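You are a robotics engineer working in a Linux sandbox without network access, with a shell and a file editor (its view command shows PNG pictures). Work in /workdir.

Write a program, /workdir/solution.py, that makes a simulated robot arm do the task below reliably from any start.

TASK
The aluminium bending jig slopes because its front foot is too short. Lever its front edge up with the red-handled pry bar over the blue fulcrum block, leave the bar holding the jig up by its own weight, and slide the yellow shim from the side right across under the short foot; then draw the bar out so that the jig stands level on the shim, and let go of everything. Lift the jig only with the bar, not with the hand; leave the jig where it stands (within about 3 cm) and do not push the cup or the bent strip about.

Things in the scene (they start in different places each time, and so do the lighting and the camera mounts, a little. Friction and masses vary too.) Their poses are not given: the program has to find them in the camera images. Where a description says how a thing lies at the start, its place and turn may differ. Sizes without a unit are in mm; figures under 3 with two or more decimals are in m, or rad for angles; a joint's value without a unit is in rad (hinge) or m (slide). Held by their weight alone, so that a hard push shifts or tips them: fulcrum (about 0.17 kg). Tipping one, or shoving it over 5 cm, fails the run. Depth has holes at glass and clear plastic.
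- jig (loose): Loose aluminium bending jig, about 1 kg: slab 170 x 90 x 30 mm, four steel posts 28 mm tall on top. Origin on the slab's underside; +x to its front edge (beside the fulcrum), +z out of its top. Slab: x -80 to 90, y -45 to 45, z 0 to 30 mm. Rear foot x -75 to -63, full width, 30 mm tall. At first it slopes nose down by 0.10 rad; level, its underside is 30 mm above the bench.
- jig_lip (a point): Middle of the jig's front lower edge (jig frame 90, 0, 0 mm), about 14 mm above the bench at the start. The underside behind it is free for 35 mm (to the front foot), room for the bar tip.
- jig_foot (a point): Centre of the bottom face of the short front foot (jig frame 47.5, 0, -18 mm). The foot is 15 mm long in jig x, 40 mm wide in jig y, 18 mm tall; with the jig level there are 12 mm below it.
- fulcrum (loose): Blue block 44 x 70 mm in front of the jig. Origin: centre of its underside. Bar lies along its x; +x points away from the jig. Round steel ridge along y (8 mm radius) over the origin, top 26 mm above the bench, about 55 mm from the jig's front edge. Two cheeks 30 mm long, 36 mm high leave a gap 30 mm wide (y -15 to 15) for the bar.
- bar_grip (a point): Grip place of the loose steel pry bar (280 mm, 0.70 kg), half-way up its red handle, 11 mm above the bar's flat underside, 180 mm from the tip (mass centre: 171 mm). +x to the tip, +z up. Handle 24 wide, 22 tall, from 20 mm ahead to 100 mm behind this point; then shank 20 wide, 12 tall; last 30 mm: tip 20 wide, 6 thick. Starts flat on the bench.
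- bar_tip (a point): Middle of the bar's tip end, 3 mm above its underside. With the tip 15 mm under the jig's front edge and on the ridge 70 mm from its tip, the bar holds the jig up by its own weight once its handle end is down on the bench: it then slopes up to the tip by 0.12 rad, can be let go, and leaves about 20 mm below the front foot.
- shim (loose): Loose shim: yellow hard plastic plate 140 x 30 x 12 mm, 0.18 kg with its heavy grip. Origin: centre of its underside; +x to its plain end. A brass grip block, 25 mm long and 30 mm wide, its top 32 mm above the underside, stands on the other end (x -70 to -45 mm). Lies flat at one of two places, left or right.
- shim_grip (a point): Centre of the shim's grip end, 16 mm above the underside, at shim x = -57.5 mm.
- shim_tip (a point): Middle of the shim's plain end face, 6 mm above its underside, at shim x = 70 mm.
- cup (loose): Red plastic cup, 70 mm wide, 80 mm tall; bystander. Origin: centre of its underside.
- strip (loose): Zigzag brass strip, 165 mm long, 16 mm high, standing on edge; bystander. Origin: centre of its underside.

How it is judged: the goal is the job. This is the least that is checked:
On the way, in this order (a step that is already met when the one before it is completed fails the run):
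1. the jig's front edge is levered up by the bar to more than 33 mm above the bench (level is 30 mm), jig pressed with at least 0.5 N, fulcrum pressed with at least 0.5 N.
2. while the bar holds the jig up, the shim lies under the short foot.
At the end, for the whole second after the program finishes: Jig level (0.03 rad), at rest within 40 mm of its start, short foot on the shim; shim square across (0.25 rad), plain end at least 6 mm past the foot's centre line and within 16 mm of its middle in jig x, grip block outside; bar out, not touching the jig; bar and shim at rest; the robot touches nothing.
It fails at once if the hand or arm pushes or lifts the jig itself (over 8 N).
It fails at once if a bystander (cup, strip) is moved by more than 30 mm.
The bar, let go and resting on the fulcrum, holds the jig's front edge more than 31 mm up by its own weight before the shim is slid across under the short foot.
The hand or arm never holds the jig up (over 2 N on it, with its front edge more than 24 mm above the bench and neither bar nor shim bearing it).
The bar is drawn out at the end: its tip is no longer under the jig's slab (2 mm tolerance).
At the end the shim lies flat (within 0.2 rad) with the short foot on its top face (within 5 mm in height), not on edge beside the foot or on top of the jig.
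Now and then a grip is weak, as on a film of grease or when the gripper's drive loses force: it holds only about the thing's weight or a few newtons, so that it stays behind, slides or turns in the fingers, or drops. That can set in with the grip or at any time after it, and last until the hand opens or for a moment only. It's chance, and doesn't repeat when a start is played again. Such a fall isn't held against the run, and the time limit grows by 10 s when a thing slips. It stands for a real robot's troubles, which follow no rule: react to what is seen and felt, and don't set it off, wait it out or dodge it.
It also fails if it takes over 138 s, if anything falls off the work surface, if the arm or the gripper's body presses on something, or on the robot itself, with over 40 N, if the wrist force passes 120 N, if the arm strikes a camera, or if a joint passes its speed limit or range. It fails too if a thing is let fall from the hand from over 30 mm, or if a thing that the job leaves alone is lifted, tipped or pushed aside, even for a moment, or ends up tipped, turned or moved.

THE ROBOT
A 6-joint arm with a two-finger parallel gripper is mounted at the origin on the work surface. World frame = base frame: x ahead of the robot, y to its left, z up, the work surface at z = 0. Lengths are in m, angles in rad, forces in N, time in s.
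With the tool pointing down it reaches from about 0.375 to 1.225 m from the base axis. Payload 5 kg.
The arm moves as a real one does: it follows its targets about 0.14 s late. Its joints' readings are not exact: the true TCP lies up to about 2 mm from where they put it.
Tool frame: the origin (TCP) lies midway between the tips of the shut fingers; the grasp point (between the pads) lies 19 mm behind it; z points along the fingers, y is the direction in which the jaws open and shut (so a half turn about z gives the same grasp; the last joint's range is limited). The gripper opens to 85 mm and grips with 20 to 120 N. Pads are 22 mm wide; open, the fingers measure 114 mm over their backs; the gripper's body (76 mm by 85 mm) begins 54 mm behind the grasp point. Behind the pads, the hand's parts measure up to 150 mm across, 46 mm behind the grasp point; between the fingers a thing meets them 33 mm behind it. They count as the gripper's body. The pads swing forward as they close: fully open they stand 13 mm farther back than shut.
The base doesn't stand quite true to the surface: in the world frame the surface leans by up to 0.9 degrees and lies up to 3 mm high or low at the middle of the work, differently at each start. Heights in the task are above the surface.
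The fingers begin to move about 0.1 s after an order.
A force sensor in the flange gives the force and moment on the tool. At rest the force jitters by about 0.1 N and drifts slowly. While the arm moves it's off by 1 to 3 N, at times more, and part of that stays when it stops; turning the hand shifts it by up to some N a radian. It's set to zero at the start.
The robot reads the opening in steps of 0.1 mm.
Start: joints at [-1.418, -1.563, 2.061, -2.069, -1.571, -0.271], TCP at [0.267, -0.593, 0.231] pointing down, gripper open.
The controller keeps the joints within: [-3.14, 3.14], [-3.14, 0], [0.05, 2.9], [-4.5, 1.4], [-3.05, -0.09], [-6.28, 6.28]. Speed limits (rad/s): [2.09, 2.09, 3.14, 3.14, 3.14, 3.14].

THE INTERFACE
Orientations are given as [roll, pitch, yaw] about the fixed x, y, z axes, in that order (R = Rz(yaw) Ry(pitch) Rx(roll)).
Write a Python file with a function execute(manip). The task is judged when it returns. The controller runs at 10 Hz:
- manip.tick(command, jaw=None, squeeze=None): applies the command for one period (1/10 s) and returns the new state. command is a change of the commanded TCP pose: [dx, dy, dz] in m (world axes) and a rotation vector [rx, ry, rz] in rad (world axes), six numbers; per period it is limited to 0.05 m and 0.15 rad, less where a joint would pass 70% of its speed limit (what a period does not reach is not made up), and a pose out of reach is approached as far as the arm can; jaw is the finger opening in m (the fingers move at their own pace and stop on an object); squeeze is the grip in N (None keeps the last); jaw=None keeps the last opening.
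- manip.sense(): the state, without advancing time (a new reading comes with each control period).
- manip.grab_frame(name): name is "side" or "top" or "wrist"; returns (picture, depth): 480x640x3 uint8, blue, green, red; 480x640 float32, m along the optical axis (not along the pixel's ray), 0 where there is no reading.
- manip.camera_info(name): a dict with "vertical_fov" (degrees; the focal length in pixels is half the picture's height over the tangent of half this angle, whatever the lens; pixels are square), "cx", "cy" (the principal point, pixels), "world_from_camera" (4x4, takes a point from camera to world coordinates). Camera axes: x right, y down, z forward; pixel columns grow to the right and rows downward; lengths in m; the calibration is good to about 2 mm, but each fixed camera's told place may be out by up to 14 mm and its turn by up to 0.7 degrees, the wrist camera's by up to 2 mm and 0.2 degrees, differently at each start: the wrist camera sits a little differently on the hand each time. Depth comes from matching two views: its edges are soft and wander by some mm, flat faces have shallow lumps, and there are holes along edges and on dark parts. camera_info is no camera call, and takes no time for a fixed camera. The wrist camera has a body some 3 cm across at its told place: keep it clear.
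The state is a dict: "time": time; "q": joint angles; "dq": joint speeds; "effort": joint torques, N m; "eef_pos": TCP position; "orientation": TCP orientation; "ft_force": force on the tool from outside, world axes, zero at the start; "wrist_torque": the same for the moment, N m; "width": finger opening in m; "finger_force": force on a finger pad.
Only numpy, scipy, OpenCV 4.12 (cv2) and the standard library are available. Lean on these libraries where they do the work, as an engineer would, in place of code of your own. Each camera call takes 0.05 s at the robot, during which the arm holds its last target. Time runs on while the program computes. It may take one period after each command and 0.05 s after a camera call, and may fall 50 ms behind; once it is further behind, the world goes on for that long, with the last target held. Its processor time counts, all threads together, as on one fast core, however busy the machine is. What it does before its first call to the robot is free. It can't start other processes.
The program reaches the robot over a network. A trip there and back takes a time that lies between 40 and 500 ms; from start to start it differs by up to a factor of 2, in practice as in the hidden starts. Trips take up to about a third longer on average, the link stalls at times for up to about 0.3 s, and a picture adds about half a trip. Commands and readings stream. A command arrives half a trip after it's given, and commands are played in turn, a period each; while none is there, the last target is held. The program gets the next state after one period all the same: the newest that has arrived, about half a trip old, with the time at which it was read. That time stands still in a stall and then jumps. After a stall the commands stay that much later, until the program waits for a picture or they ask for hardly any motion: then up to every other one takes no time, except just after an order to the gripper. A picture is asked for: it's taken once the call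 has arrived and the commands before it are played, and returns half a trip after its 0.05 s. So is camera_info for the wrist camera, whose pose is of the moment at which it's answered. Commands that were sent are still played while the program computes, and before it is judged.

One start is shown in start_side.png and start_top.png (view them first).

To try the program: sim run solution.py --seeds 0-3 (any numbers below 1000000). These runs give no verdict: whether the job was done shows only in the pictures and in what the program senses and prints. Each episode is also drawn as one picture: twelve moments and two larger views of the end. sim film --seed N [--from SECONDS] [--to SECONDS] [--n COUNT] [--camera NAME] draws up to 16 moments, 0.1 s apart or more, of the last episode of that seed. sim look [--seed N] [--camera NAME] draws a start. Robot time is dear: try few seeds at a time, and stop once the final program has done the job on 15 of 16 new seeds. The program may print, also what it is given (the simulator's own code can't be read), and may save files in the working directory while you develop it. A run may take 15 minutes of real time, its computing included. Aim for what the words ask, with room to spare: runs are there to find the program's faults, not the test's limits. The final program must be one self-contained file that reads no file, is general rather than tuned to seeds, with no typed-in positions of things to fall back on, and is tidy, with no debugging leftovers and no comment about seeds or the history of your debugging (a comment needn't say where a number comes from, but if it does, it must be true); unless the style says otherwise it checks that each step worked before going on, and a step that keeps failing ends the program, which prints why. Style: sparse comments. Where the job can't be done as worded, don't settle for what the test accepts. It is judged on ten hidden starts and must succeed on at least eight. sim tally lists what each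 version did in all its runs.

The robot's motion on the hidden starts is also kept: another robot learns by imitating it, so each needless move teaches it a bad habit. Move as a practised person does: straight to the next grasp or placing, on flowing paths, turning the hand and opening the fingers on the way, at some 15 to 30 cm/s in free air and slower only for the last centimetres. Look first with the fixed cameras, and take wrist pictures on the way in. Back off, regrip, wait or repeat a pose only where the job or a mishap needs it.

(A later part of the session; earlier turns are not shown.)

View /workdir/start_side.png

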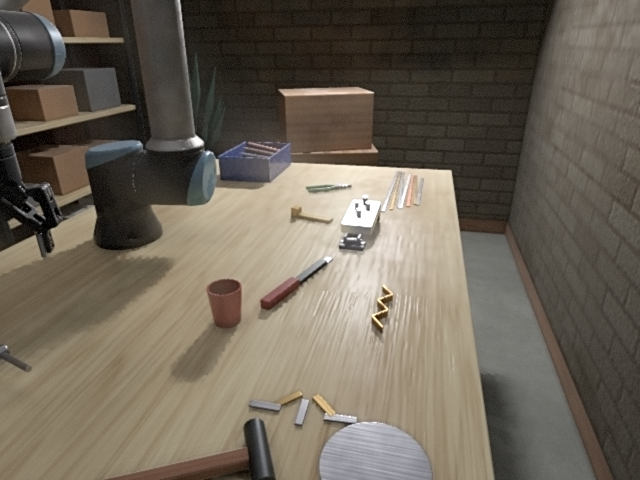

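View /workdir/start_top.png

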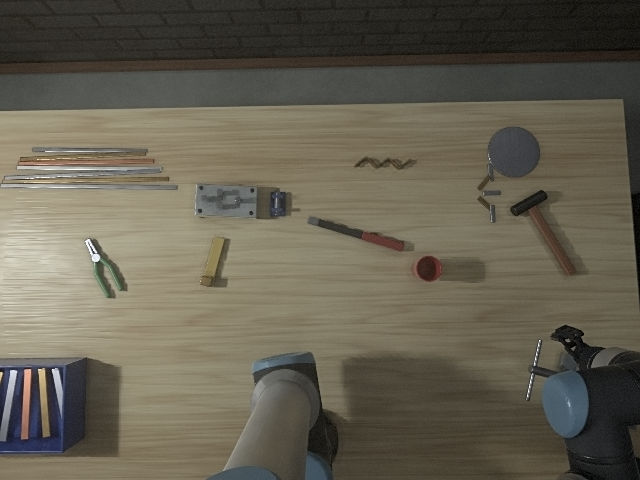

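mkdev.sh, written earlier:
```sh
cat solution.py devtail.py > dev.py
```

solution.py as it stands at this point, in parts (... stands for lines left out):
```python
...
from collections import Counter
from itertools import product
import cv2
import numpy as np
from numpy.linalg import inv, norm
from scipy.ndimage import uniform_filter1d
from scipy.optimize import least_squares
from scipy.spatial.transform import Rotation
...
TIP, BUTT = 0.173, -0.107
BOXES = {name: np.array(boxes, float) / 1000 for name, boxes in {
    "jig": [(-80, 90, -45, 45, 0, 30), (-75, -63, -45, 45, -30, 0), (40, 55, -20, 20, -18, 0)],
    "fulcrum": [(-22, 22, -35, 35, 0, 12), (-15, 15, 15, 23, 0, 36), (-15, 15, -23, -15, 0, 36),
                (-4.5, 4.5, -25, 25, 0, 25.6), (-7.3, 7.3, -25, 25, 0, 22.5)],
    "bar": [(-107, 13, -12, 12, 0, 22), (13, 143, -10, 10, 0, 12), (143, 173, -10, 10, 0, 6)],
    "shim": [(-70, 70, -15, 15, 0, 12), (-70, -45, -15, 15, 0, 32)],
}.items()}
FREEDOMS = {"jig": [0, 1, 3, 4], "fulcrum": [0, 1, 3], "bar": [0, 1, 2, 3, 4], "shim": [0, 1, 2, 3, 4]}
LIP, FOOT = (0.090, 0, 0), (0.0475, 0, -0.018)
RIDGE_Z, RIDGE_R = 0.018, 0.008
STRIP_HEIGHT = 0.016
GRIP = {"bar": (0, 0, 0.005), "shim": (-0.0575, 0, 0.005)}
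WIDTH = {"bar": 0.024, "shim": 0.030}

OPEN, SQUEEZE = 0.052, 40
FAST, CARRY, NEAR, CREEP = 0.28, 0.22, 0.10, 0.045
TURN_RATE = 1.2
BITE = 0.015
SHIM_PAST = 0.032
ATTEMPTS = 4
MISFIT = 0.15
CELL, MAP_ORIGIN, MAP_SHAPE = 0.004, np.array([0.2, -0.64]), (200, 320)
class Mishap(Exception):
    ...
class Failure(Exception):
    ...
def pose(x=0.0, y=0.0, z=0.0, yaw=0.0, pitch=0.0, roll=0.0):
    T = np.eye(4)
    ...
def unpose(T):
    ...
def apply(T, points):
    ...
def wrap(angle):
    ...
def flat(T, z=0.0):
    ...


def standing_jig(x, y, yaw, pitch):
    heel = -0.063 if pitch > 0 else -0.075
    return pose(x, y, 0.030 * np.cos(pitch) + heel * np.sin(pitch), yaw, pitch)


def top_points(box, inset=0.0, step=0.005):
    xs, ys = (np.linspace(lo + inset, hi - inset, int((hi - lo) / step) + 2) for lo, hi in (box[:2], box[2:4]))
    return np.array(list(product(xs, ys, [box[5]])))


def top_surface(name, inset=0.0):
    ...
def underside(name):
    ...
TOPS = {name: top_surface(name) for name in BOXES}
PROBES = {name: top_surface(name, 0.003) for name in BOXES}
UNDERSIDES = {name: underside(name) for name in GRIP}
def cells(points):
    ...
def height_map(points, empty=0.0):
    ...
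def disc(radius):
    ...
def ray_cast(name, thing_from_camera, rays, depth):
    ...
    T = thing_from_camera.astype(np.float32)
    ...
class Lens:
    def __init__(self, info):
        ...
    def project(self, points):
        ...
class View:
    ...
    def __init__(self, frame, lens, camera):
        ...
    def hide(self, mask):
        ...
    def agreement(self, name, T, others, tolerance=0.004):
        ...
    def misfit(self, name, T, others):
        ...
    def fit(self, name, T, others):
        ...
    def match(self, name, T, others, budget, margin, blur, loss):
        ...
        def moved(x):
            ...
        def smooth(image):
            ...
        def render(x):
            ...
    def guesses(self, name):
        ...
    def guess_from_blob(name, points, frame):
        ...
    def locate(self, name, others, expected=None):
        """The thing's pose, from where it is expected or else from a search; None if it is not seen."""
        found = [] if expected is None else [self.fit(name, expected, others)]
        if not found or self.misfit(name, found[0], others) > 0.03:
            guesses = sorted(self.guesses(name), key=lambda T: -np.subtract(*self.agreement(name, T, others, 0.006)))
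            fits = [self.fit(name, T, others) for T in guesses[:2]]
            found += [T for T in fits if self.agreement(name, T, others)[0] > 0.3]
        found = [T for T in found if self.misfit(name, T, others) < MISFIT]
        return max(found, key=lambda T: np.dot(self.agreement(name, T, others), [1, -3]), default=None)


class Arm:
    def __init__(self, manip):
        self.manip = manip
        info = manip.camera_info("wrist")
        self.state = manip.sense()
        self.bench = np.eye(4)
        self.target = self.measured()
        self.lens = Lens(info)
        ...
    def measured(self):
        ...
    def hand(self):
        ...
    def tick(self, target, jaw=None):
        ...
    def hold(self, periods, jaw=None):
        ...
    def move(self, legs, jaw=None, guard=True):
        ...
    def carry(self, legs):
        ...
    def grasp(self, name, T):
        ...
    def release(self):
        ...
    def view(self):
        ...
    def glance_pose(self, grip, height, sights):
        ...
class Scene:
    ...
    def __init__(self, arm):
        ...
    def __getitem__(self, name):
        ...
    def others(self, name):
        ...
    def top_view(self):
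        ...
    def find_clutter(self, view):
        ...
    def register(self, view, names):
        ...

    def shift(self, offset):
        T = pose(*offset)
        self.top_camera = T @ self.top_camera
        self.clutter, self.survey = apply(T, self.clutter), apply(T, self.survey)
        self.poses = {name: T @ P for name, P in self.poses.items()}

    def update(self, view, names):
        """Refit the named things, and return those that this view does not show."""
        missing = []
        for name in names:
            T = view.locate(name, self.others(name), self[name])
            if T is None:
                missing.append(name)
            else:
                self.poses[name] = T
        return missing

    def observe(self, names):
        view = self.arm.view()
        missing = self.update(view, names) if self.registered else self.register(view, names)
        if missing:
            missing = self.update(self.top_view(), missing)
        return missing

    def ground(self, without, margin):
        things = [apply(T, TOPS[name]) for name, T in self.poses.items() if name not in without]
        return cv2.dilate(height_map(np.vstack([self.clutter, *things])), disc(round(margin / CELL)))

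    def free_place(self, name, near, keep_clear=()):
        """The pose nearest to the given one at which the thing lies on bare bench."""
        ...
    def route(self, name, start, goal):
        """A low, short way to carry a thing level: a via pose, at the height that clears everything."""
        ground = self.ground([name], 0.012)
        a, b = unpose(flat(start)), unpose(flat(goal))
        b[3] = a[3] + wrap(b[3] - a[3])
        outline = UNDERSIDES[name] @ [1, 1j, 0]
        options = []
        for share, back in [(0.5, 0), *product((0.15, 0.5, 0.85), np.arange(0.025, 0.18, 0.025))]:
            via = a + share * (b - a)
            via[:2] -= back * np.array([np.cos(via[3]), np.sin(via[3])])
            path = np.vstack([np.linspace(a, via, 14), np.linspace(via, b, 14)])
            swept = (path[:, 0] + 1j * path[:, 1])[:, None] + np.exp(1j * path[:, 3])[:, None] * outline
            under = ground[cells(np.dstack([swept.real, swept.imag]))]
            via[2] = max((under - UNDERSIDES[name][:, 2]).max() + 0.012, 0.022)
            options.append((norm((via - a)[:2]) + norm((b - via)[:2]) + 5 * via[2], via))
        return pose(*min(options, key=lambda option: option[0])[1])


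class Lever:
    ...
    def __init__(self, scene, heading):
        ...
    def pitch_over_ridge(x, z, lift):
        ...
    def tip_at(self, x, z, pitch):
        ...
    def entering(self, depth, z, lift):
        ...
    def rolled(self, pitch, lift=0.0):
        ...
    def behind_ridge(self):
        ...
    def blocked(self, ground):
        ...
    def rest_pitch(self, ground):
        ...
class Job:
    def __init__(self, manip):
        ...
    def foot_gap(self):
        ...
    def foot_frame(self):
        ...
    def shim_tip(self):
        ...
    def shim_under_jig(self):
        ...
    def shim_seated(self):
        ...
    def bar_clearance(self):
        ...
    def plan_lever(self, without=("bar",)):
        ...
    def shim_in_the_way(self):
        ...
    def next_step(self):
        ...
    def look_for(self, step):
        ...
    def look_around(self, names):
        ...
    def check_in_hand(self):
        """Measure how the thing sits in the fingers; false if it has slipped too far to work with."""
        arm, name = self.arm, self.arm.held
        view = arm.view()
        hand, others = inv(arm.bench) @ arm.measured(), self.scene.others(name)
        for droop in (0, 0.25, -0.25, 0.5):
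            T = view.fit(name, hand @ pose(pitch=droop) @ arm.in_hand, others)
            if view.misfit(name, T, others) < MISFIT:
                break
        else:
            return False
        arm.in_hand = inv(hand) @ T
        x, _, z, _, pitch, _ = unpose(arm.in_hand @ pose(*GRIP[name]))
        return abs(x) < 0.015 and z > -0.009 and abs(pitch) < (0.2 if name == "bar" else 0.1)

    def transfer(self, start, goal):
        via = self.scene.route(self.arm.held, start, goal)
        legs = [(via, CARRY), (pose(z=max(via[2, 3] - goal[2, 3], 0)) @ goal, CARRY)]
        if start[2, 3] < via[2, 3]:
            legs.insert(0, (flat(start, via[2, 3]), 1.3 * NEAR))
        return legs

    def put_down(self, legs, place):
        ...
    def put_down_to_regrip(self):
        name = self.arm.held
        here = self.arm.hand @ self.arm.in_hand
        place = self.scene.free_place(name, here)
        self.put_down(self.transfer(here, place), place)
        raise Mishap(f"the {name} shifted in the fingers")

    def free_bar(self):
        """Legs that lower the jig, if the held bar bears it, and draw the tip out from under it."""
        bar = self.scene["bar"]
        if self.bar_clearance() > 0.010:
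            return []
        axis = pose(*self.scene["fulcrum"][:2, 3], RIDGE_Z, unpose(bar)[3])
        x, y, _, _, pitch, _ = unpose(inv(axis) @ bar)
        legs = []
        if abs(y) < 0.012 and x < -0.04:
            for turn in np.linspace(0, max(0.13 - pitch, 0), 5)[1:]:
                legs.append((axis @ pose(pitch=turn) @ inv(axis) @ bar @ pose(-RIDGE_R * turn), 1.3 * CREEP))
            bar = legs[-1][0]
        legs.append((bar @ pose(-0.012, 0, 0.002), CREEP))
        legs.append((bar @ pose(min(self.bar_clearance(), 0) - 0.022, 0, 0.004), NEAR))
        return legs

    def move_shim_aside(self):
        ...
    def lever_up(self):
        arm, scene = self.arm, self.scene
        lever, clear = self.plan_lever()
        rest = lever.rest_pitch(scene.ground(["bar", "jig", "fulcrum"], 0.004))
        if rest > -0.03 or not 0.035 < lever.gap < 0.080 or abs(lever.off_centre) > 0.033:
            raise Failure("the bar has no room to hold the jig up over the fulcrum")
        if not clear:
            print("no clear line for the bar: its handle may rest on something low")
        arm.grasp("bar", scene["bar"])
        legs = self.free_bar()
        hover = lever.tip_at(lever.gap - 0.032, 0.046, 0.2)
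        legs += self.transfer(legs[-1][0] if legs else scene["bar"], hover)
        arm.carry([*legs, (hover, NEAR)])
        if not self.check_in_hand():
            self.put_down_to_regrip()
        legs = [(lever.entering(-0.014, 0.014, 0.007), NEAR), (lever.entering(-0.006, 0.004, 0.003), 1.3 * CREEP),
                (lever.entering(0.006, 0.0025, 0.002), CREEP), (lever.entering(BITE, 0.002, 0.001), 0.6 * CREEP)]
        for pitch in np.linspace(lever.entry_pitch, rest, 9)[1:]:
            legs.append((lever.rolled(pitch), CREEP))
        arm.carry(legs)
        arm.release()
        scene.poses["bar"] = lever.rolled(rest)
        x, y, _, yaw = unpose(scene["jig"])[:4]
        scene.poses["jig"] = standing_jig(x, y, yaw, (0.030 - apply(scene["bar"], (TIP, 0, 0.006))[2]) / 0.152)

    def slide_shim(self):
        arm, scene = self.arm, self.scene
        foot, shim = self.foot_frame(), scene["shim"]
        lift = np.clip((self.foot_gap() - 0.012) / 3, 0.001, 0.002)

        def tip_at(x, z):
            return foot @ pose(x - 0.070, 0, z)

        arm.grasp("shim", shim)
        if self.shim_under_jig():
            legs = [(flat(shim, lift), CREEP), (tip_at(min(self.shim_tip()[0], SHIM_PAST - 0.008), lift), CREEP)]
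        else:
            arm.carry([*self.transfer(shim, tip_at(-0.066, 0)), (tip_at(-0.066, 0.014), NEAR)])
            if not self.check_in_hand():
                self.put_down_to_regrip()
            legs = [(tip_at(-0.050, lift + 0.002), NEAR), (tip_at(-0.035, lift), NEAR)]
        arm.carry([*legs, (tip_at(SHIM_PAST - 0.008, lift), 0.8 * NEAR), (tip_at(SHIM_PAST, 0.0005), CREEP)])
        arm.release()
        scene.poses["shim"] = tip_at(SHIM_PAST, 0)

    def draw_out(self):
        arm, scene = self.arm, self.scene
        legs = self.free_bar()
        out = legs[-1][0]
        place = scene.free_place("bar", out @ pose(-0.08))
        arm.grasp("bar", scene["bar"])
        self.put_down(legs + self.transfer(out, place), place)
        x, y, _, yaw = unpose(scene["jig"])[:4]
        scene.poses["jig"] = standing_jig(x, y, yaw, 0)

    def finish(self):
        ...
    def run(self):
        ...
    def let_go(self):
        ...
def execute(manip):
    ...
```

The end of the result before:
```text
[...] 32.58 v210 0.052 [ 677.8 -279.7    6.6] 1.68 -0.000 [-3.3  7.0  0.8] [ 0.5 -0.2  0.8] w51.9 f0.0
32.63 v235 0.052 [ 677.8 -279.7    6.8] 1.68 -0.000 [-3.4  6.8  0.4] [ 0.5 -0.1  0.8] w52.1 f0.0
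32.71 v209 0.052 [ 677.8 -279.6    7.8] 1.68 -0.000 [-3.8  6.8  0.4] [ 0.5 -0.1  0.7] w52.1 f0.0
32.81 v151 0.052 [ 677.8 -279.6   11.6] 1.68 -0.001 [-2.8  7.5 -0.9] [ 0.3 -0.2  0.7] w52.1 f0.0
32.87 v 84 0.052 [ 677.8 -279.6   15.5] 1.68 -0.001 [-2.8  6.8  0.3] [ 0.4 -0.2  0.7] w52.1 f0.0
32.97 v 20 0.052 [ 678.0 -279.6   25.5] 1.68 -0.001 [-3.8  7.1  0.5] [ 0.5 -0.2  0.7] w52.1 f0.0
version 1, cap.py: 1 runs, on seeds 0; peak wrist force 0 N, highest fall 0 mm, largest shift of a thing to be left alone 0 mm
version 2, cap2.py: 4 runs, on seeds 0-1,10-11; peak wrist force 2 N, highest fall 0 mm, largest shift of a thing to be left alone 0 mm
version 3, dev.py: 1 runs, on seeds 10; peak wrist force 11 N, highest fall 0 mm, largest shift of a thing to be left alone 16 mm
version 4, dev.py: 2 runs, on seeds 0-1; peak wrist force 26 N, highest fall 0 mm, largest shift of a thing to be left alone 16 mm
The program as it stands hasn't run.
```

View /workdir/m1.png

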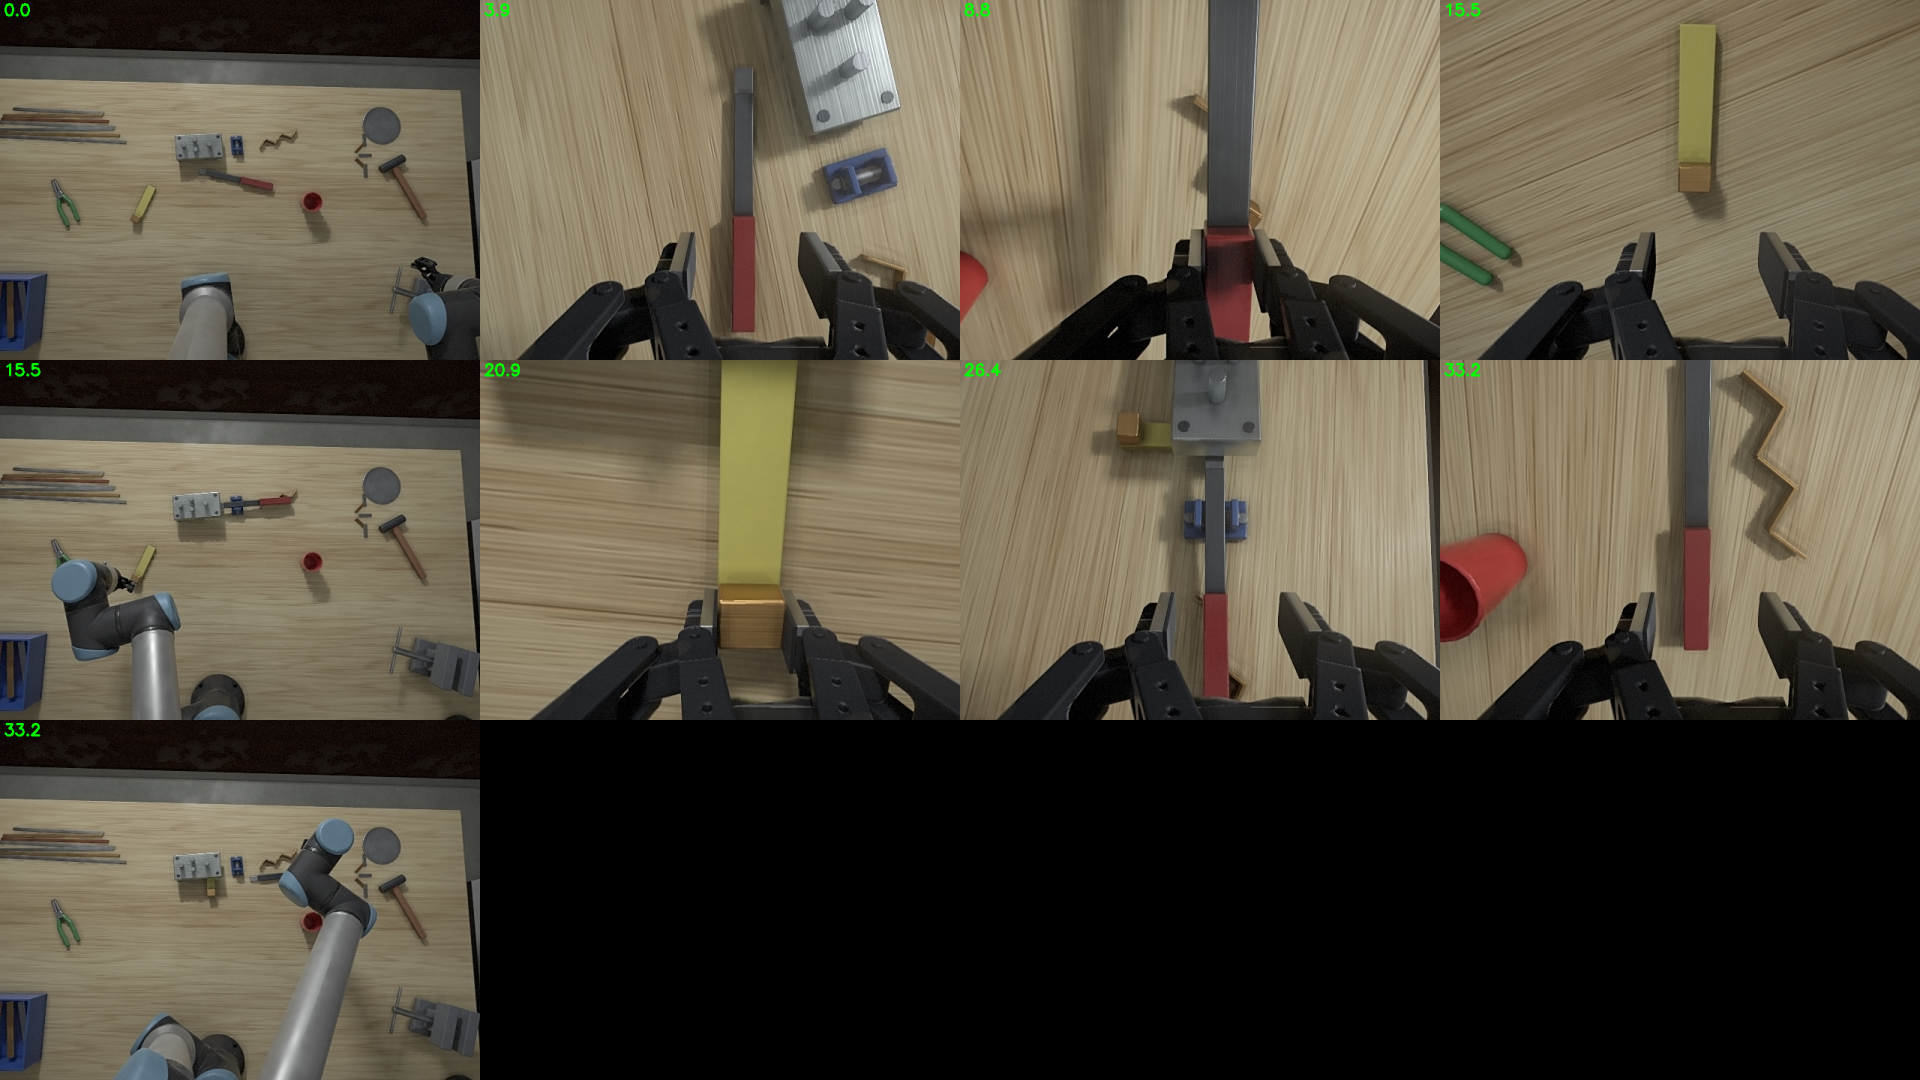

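```bash
cd /workdir; export OMP_NUM_THREADS=1 OPENBLAS_NUM_THREADS=1
cat > ed.py <<'E'
s=open('solution.py').read()
def rep(a,b):
    global s
    assert s.count(a)==1,(a,s.count(a)); s=s.replace(a,b)
def between(a,b,new):
    global s
    i=s.index(a); j=s.index(b,i); s=s[:i]+new+s[j:]
def save(): open('solution.py','w').write(s)
E
python3 - <<'E'
exec(open('ed.py').read())
between("        found = [] if expected is None","\n\nclass Arm",'''        found = [] if expected is None else [self.fit(name, expected, others)]
        if found and self.misfit(name, found[0], others) < 0.05:
            return found[0]
        guesses = list(self.guesses(name))
        if name == "jig" and found:
            # A level slab looks the same from both ends.
            guesses = [T for T in guesses if T[:2, 0] @ expected[:2, 0] > 0]
        for T in sorted(guesses, key=lambda T: -np.subtract(*self.agreement(name, T, others, 0.006)))[:2]:
            T = self.fit(name, T, others)
            seen, wrong = self.agreement(name, T, others)
            if seen > 0.3:
                found.append(T)
            if seen > 0.8 and wrong < 0.04:
                break
        found = [T for T in found if self.misfit(name, T, others) < MISFIT]
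        return max(found, key=lambda T: np.dot(self.agreement(name, T, others), [1, -3]), default=None)
''')
rep("OPEN, SQUEEZE = 0.052, 40","OPEN, SQUEEZE = 0.052, 25")
rep('''        legs.append((bar @ pose(min(self.bar_clearance(), 0) - 0.022, 0, 0.004), NEAR))
        return legs
''','''        bar = bar @ pose(min(self.bar_clearance(), 0) - 0.020, 0, 0.005)
        legs.append((bar, NEAR))
        legs.append((flat(bar @ pose(-0.035), max(bar[2, 3], 0.050)), 1.3 * NEAR))
        return legs
''')
rep("place = scene.free_place(\"bar\", out @ pose(-0.08))","place = scene.free_place(\"bar\", out @ pose(-0.05))")
rep('''        if start[2, 3] < via[2, 3]:
            legs.insert(0, (flat(start, via[2, 3]), 1.3 * NEAR))
''','''        if start[2, 3] < via[2, 3] - 0.002:
            legs.insert(0, (flat(start, via[2, 3]), 1.2 * NEAR))
''')
rep(".max() + 0.012, 0.022)",".max() + 0.014, 0.022)")
save()
E
sh mkdev.sh; sim run dev.py --seeds 2-7
```

```text
seed 2: ran (35.87 s, 0.6 s of it while the program computed)
  peaks (forces smoothed over 0.04 s; joint_speed as a share of its limit): {'wrist_N': 10.55, 'joint_speed': 0.52}
  printed:
    t4.7 jigpitch 0.100 {'jig': [0.677, 0.192, -1.797], 'fulcrum': [0.651, 0.05, 1.397], 'bar': [0.509, 0.031, 1.628], 'shim': [0.481, -0.33, 0.106]} 
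    t9.1 inhand bar [-1.8  0.2 -0.   0.5 -0.2] True
    t15.4 jigpitch -0.071 jigmoved [-5.7 -0.2 -3.7] shimtip [ 537.7   -6.4    0.1 1914.2   -0.1] 
    t21.6 inhand shim [ 0.6 -0.4 -0.2  8.3 -1.2] True
    t26.9 jigpitch -0.076 jigmoved [-6.2 -1.1  4.8] fulmoved [ 0.1  1.  -0.8] tip [77.6  1.6  0.1] shimtip [  48.1   33.9    0.8 1567.9   -6.6] 
    t33.6 jigpitch 0.003 jigmoved [-2.8 -0.5 -1.9] fulmoved [0.3 1.6 3.1] tip [200.1   9.9 -22.9] shimtip [  46.1   35.6   -0.3 1569.4  -16.1] 
    done: the jig stands level on the shim
    /workdir/data/r_9107.pkl
seed 3: ran (36.45 s, 0.8 s of it while the program computed)
  peaks (forces smoothed over 0.04 s; joint_speed as a share of its limit): {'wrist_N': 10.41, 'joint_speed': 0.5}
  printed:
    t4.8 jigpitch 0.101 {'jig': [0.651, 0.163, -1.618], 'fulcrum': [0.651, 0.014, 1.567], 'bar': [0.514, -0.113, 1.275], 'shim': [0.521, 0.285, 0.297]} 
    t9.4 inhand bar [-1.2  0.2 -1.  -0.8  2.3] True
    t16.1 jigpitch -0.083 jigmoved [ -5.4   1.9 -31.7] shimtip [-130.9  -76.3   -0.  1975.     0.5] 
    t21.0 inhand shim [ 0.6 -0.1 -0.4  0.7  1.2] True
    t26.6 jigpitch -0.083 jigmoved [-2.6 -0.8  1. ] fulmoved [-3.1  0.6  0.6] tip [75.5  1.3  0.4] shimtip [  47.5   30.2   -0.1 1544.2    1. ] 
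    t33.6 jigpitch 0.005 jigmoved [ -2.3   0.8 -10.9] fulmoved [ -1.2  -0.2 -15.7] tip [202.2   8.7 -22.4] shimtip [  46.5   31.3   -0.7 1526.4    7.7] 
    done: the jig stands level on the shim
    /workdir/data/r_8108.pkl
seed 4: ran (34.04 s, 0.55 s of it while the program computed)
  peaks (forces smoothed over 0.04 s; joint_speed as a share of its limit): {'wrist_N': 7.52, 'joint_speed': 0.54}
  printed:
    t4.5 jigpitch 0.101 {'jig': [0.696, 0.159, -1.78], 'fulcrum': [0.673, 0.016, 1.401], 'bar': [0.582, -0.038, 1.445], 'shim': [0.425, 0.236, -0.252]} 
    t8.8 inhand bar [-0.8  0.3 -1.   3.2 -0.3] True
    t15.2 jigpitch -0.072 jigmoved [-4.3  1.5 -9.3] shimtip [  -7.2 -213.4    0.  1538.3   -0.4] 
    t19.9 inhand shim [ 2.   0.1 -0.8 -0.2 -0.8] True
    t25.2 jigpitch -0.074 jigmoved [-5.3 -1.1  4.3] fulmoved [-0.1  0.4  9.6] tip [76.8  3.   0.3] shimtip [  49.    31.3    1.  1564.4  -10.1] 
    t31.8 jigpitch 0.004 jigmoved [ -1.4   1.1 -12.6] fulmoved [  0.3   0.8 -23.4] tip [199.9  10.9 -22.6] shimtip [  45.7   32.7   -1.4 1564.9    3.2] 
    done: the jig stands level on the shim
    /workdir/data/r_11106.pkl
seed 5: ran (36.53 s, 0.6 s of it while the program computed)
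  peaks (forces smoothed over 0.04 s; joint_speed as a share of its limit): {'wrist_N': 7.56, 'joint_speed': 0.5}
  printed:
    t4.7 jigpitch 0.101 {'jig': [0.651, 0.088, -1.734], 'fulcrum': [0.636, -0.061, 1.467], 'bar': [0.491, -0.148, 1.184], 'shim': [0.536, -0.348, 0.441]} 
    t9.1 inhand bar [-1.4 -0.2 -1.4  1.6  0.1] True
    t15.3 jigpitch -0.085 jigmoved [-4.8  1.5 -5. ] shimtip [ 418.3   20.7    0.  2144.5    0.4] 
    t21.7 inhand shim [ 0.5 -0.1 -0.1 -1.4  0.7] True
    t27.3 jigpitch -0.082 jigmoved [-5.1 -0.8 -1.3] fulmoved [-0.5  0.9  0.7] tip [77.2  4.4  0.1] shimtip [  45.5   31.7   -0.3 1574.7    3.6] 
    t34.0 jigpitch -0.004 jigmoved [ -2.1   1.4 -18.2] fulmoved [  0.6   0.7 -48.5] tip [199.8  14.5 -25. ] shimtip [  46.5   31.5    0.2 1549.1   -4.5] 
    done: the jig stands level on the shim
    /workdir/data/r_10109.pkl
seed 6: ran (36.68 s, 0.54 s of it while the program computed)
  peaks (forces smoothed over 0.04 s; joint_speed as a share of its limit): {'wrist_N': 13.71, 'joint_speed': 0.52}
  printed:
    t4.6 jigpitch 0.101 {'jig': [0.589, 0.198, -1.668], 'fulcrum': [0.577, 0.057, 1.496], 'bar': [0.424, 0.007, 1.67], 'shim': [0.43, -0.355, 0.061]} 
    t9.2 inhand bar [-0.6  0.  -0.9 -2.  -0.8] True
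    t15.9 jigpitch -0.076 jigmoved [-7.6 -0.6 15.6] shimtip [ 566.4  -46.5   -0.  1694.7    0.7] 
    t22.3 inhand shim [ 1.4 -0.5 -0.7 12.3 -0.1] True
    t27.8 jigpitch -0.070 jigmoved [-5.2 -0.5 -0.5] fulmoved [-0.6 -0.  -7.6] tip [77.2 -1.7  0.5] shimtip [  43.3   32.     0.4 1608.2   -3.7] 
    t34.3 jigpitch -0.003 jigmoved [-5.3 -0.8 18.4] fulmoved [ -0.9   0.2 -17. ] tip [191.7 -15.3 -24.4] shimtip [  42.8   29.6    1.3 1578.2  -16.5] 
    done: the jig stands level on the shim
    /workdir/data/r_13390.pkl
seed 7: ran (35.67 s, 0.43 s of it while the program computed)
  peaks (forces smoothed over 0.04 s; joint_speed as a share of its limit): {'wrist_N': 18.21, 'joint_speed': 0.52}
  printed:
    t4.6 jigpitch 0.100 {'jig': [0.59, 0.129, -1.658], 'fulcrum': [0.568, -0.017, 1.446], 'bar': [0.475, -0.063, 1.291], 'shim': [0.516, 0.386, -0.166]} 
    t8.9 inhand bar [-0.5  0.1 -0.5 12.4 -0.2] True
    t15.7 jigpitch -0.077 jigmoved [-5.8  0.2 15. ] shimtip [-239.2  -20.3    0.1 1475.1    0.5] 
    t21.1 inhand shim [ 0.7  0.7 -0.1 -1.8  1.1] True
    t26.4 jigpitch -0.078 jigmoved [-5.2 -0.7  4.7] fulmoved [-0.5  0.2  0.4] tip [77.7 -5.5  0. ] shimtip [  48.4   32.3   -0.3 1582.4    3.4] 
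    t33.3 jigpitch -0.004 jigmoved [-3.1  0.3 12.6] fulmoved [ 0.   0.5 60.8] tip [182.7  58.9 -24.9] shimtip [  47.4   30.4    0.1 1558.4    0.1] 
    done: the jig stands level on the shim
    /workdir/data/r_12408.pkl
seed 2 drawn, picture: /workdir/pics/film_14_2.png
seed 3 drawn, picture: /workdir/pics/film_14_3.png
seed 4 drawn, picture: /workdir/pics/film_14_4.png
seed 5 drawn, picture: /workdir/pics/film_14_5.png
seed 6 drawn, picture: /workdir/pics/film_14_6.png
seed 7 drawn, picture: /workdir/pics/film_14_7.png
6 run
```

```bash
cd /workdir; cat > pl.py <<'E'
import pickle,sys,numpy as np,cv2
from scipy.spatial.transform import Rotation as R
rows=[]
for f in sys.argv[1:]:
    S=[e[3] for e in pickle.load(open(f,'rb')) if e[0]=='tick']
    t=np.array([s['time'] for s in S]); F=np.array([s['ft_force'] for s in S]); P=np.array([s['eef_pos'] for s in S])
    Mz=np.array([R.from_euler('xyz',s['orientation']).inv().apply(s['wrist_torque'])[2] for s in S])
    im=np.full((200,1900,3),255,np.uint8); k=1900/max(t[-1]+1,40)
    for x in range(0,int(t[-1])+1,2): cv2.line(im,(int(x*k),0),(int(x*k),200),(225,225,225)); cv2.putText(im,str(x),(int(x*k),195),0,.35,(0,0,0))
    cv2.line(im,(0,120),(1900,120),(200,200,200)); cv2.line(im,(0,199),(1900,199),(0,0,0))
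    for y,c in ((F[:,2]*5,(0,0,255)),(Mz*200,(255,0,255)),(np.array([s['width'] for s in S])*2000,(0,160,0)),(np.array([s['finger_force'] for s in S])*3,(255,120,0)),(P[:,2]*400-70,(0,0,0))):
        cv2.polylines(im,[np.c_[t*k,120-y].astype(np.int32)],False,c,1,cv2.LINE_AA)
    cv2.putText(im,f,(5,12),0,.45,(0,0,0)); rows.append(im)
cv2.imwrite('m2.png',np.vstack(rows))
E
python3 pl.py data/r_{9107,8108,11106,10109,13390,12408}.pkl
```

View /workdir/m2.png

View /workdir/pics/film_14_7.png

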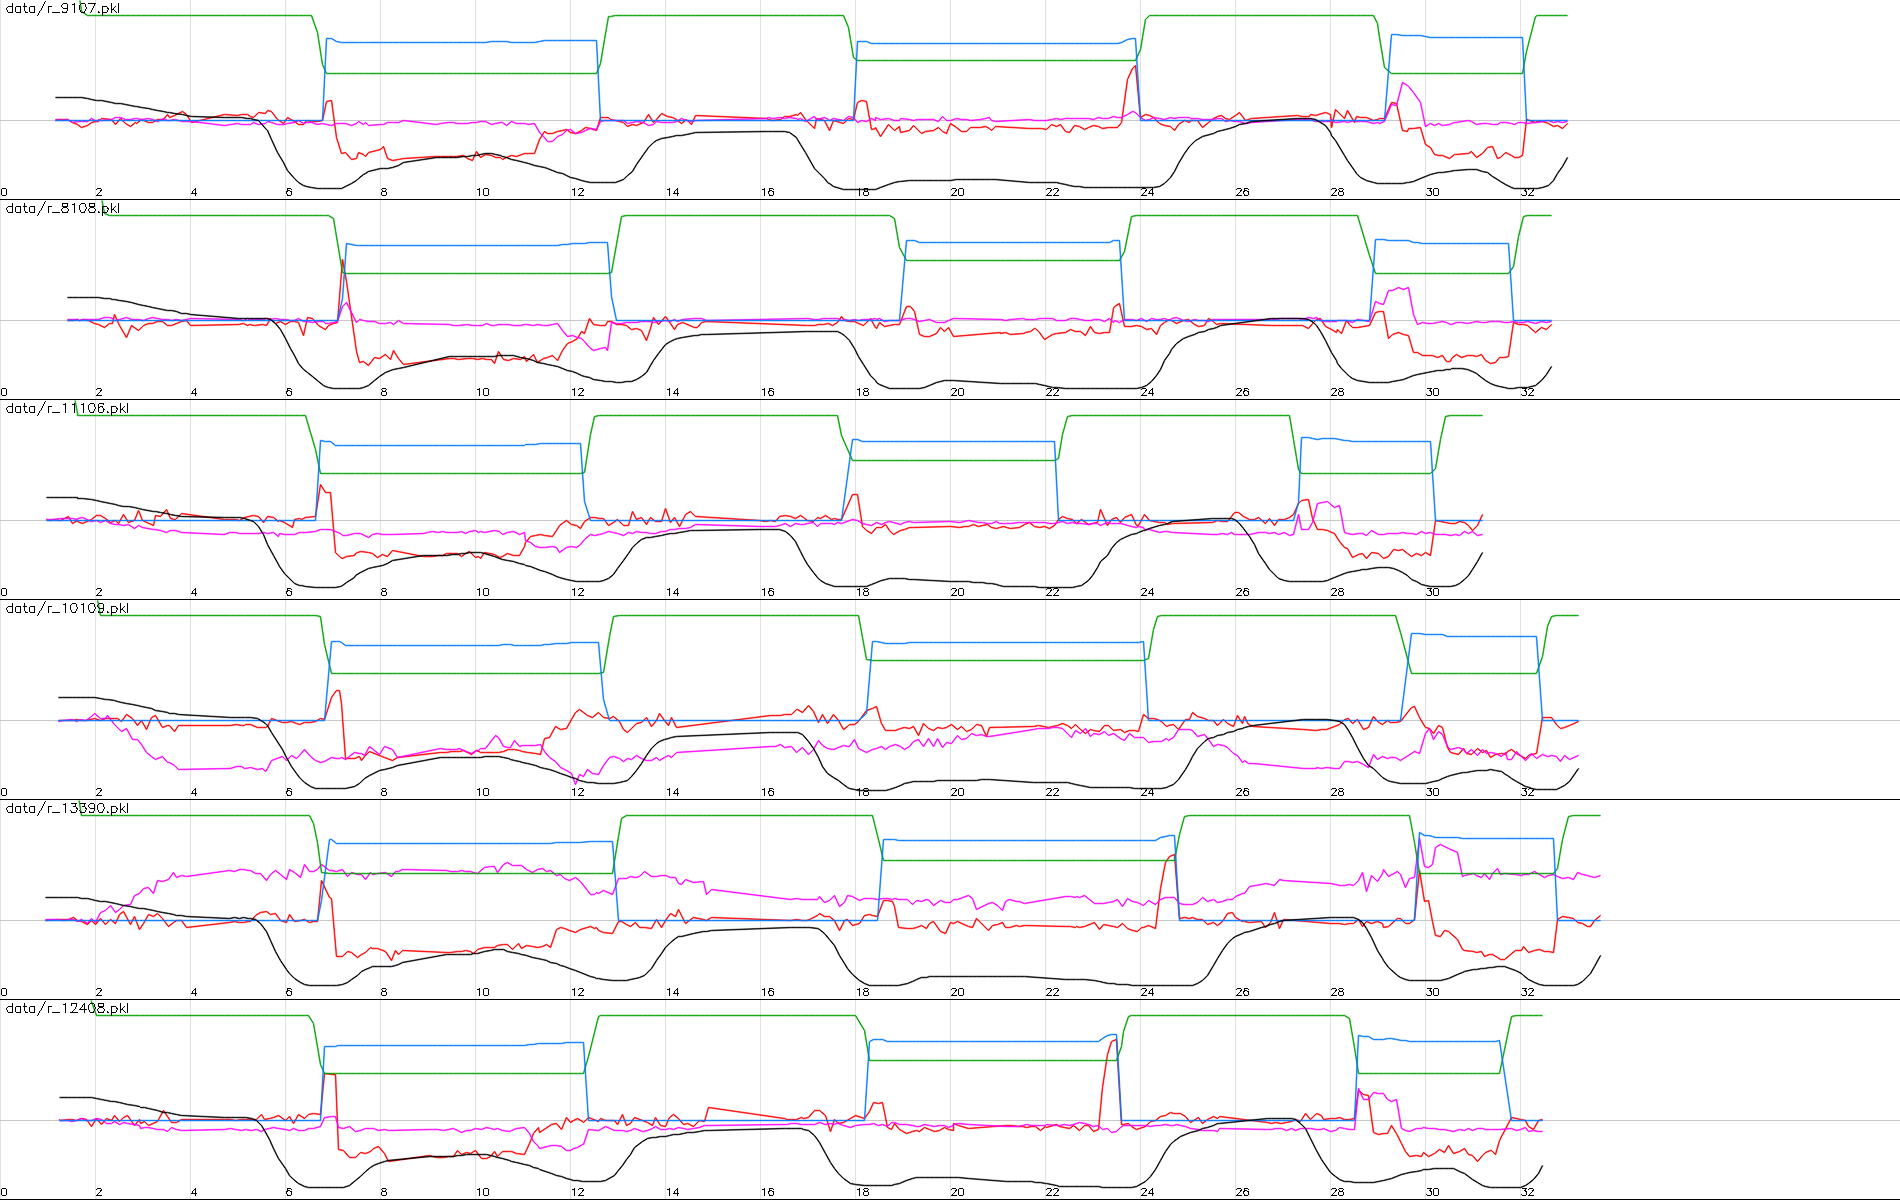

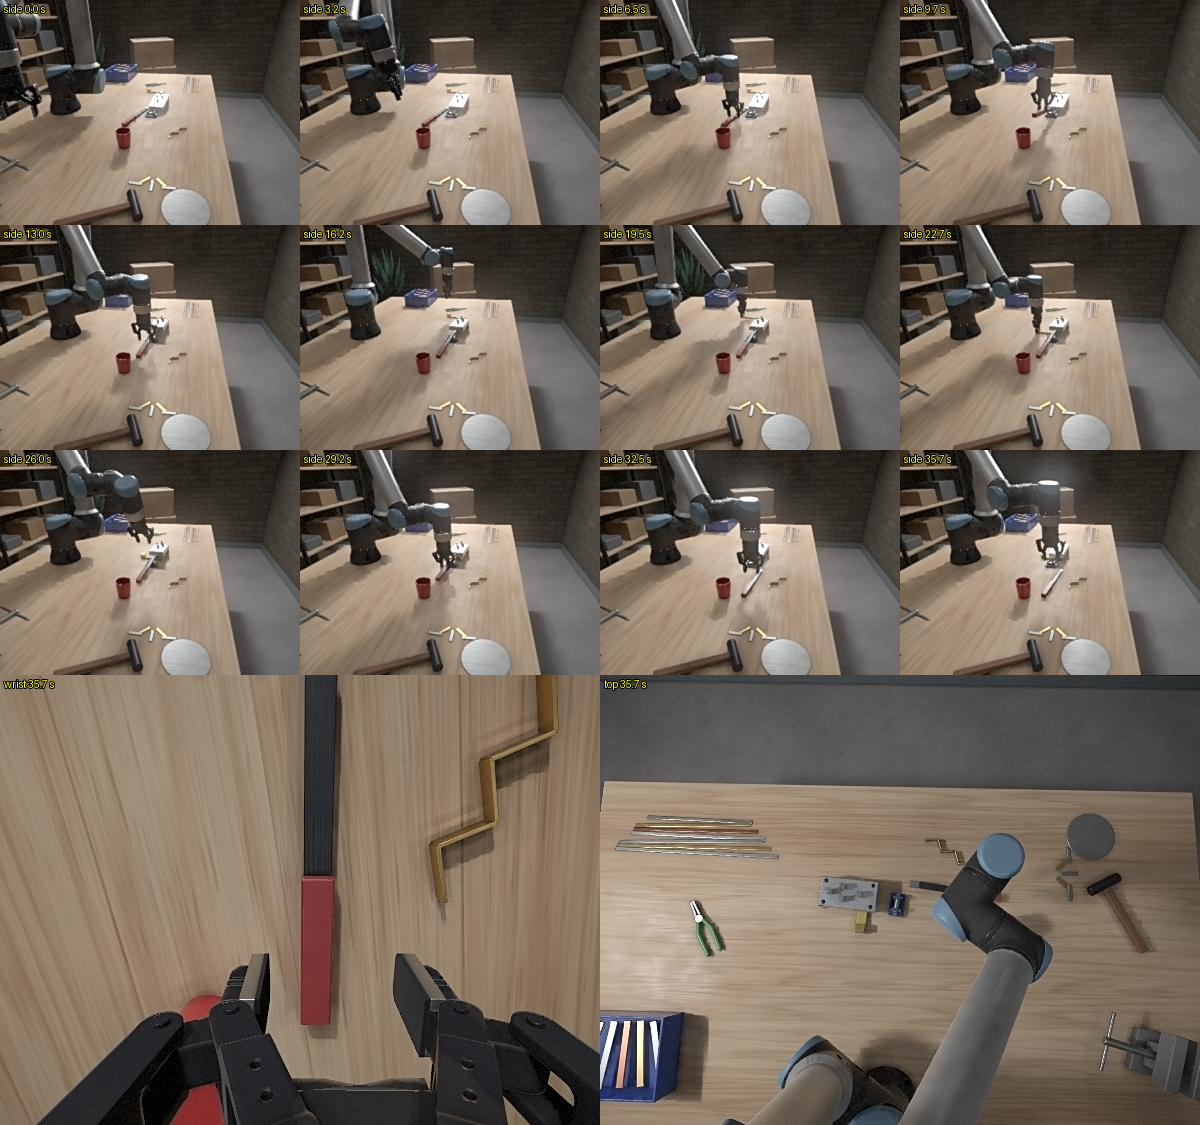

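```bash
cd /workdir; export OMP_NUM_THREADS=1 OPENBLAS_NUM_THREADS=1
python3 - <<'E'
exec(open('ed.py').read())
rep('''def top_points(''','''def tilted(jig, pitch):
    """The jig rocked on its rear foot to another pitch."""
    return flat(jig) @ standing_jig(0.030 * (pitch - unpose(jig)[4]), 0, 0, pitch)


def top_points(''')
rep('''        x, y, _, yaw = unpose(scene["jig"])[:4]
        scene.poses["jig"] = standing_jig(x, y, yaw, (0.030 - apply(scene["bar"], (TIP, 0, 0.006))[2]) / 0.152)
''','''        scene.poses["jig"] = tilted(scene["jig"], (0.030 - apply(scene["bar"], (TIP, 0, 0.006))[2]) / 0.152)
''')
rep('''        x, y, _, yaw = unpose(scene["jig"])[:4]
        scene.poses["jig"] = standing_jig(x, y, yaw, 0)
''','''        scene.poses["jig"] = tilted(scene["jig"], 0)
''')
between("    def update(self, view","    def ground(self",'''    def update(self, view, names, resolution=0.0):
        """Refit the named things, and return those that this view does not show.

        A shift below the view's resolution leaves the earlier estimate in place.
        """
        missing = []
        for name in names:
            T = view.locate(name, self.others(name), self[name])
            if T is None:
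                missing.append(name)
                continue
            old = tilted(self[name], unpose(T)[4]) if name == "jig" else self[name]
            shift = norm(apply(T, TOPS[name]) - apply(old, TOPS[name]), axis=1).mean()
            self.poses[name] = old if shift < resolution else T
        return missing

    def observe(self, names):
        view = self.arm.view()
        missing = self.update(view, names) if self.registered else self.register(view, names)
        return self.update(self.top_view(), missing, resolution=0.005) if missing else []

''')
rep("lift = np.clip((self.foot_gap() - 0.012) / 3, 0.001, 0.002)","lift = np.clip((self.foot_gap() - 0.012) / 3, 0.0015, 0.0025)")
rep("tip_at(SHIM_PAST, 0.0005)","tip_at(SHIM_PAST, 0.0013)")
rep('''        return abs(x) < 0.015 and z > -0.009 and abs(pitch) < (0.2 if name == "bar" else 0.1)
''','''        firm = arm.state["finger_force"] > SQUEEZE / 2
        return firm and abs(x) < 0.015 and z > -0.009 and abs(pitch) < (0.2 if name == "bar" else 0.1)
''')
rep("false if it has slipped too far to work with.","false if the grip is weak or has slipped too far.")
rep('raise Mishap(f"the {name} shifted in the fingers")','raise Mishap(f"the grip on the {name} did not hold")')
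save()
E
cat > inj.py <<'E'

_tick=Rec.tick; G={'n':0,'k':0,'closed':False}
def itick(s,c,jaw=None,squeeze=None):
    if jaw==0.0 and not G['closed']: G.update(n=G['n']+1,k=0,closed=True)
    if jaw: G['closed']=False
    if G['closed']:
        G['k']+=1; d=PLAN.get(G['n'])
        if isinstance(d,int):
            if G['k']==d: print('  inject drop, grasp',G['n'],'t%.1f'%s.m.sense()['time'])
            if d<=G['k']<d+5: jaw=0.034
            elif G['k']==d+5: jaw=0.0
    return _tick(s,c,jaw,squeeze)
Rec.tick=itick
_grasp=Arm.grasp
def grasp(self,name,T):
    d=PLAN.get(G['n']+1)
    if isinstance(d,tuple):
        print('  inject offset',d); g=pose(*GRIP[name])
        _grasp(self,name,T@g@pose(d[0],0,d[1],0,d[2])@inv(g))
    else: _grasp(self,name,T)
Arm.grasp=grasp
E
mk(){ cat solution.py devtail.py inj.py > dev.py; echo "PLAN=$1" >> dev.py; }
mk "{1:4,2:15,3:25,5:4,6:18,8:4,9:18}"; sim run dev.py --seeds 8
```

```text
seed 8: ran (74.13 s, 1.82 s of it while the program computed)
  peaks (forces smoothed over 0.04 s; joint_speed as a share of its limit): {'wrist_N': 93.08, 'joint_speed': 0.52}
  printed:
    t4.5 jigpitch 0.101 {'jig': [0.584, 0.155, -1.53], 'fulcrum': [0.593, 0.013, 1.63], 'bar': [0.434, -0.034, 1.325], 'shim': [0.455, 0.324, 0.119]} 
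      inject drop, grasp 1 t6.2
    lever_up: the bar slipped out of the fingers
    t9.9 jigpitch 0.100 jigmoved [  3.1   0.9 -12.5] fulmoved [-3.   0.3 -6.5] tip [  20.7 -110.3  -15.3] 
      inject drop, grasp 2 t12.7
    t14.6 inhand bar [ -22.7  -14.5  -96.1  -51.7 -197.2] False
    lever_up: the bar slipped out of the fingers
    t17.9 jigpitch 0.101 jigmoved [  2.7   0.7 -10.6] fulmoved [-2.9 -0.  -1.4] tip [ 93.3 -87.8  -7.2] 
    t23.0 inhand bar [14.9  0.2 -0.8  3.2 10.2] True
      inject drop, grasp 3 t23.2
    lever_up: the bar slipped out of the fingers
    t27.1 jigpitch 0.101 jigmoved [ 3.   0.7 -4. ] fulmoved [ -2.6   0.  -10.4] tip [96.8  1.2 23.4] 
    t31.6 inhand bar [-1.   0.8 -0.5  4.8  0.3] True
    t38.3 jigpitch -0.070 jigmoved [-2.1  0.7 -4. ] shimtip [-175.7  -55.5    0.1 1663.3   -1.4] 
      inject drop, grasp 5 t40.5
    t43.1 inhand shim [  2.4   1.2 -12.   38.7   4.6] False
    slide_shim: the grip on the shim did not hold
    t46.5 jigpitch -0.074 jigmoved [-2.2  0.7 -4. ] shimtip [  40.6  -77.     0.1 1622.1   -1.9] 
    t50.3 inhand shim [ 0.6  0.3 -0.7 -0.3  0.9] True
      inject drop, grasp 6 t50.6
    t55.7 jigpitch -0.073 jigmoved [-2.6  0.3 -1.3] fulmoved [-2.8  0.2 -9.3] tip [76.7  1.4  0.2] shimtip [  50.8   -4.5    0.4 1549.5   -4.4] 
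    not ready for draw_out: next comes slide_shim
    t58.5 jigpitch -0.074 jigmoved [-2.3  0.6 -6.6] shimtip [  51.6   -6.     0.1 1539.2   -1.1] 
    t65.0 jigpitch -0.073 jigmoved [-2.5 -0.3 -1.2] fulmoved [-2.8  0.3  1.5] tip [77.   1.9  0.1] shimtip [  50.1   32.4    0.8 1556.9   -7.1] 
      inject drop, grasp 8 t66.8
    t71.7 jigpitch 0.000 jigmoved [-0.3 -0.3 -1.2] fulmoved [-2.8  0.3  1.5] tip [204.4   4.  -23.6] shimtip [  47.9   32.4    0.8 1556.9   -7.1] 
    done: the jig stands level on the shim
    /workdir/data/r_14654.pkl
seed 8 drawn, picture: /workdir/pics/film_15_8.png
1 run
```

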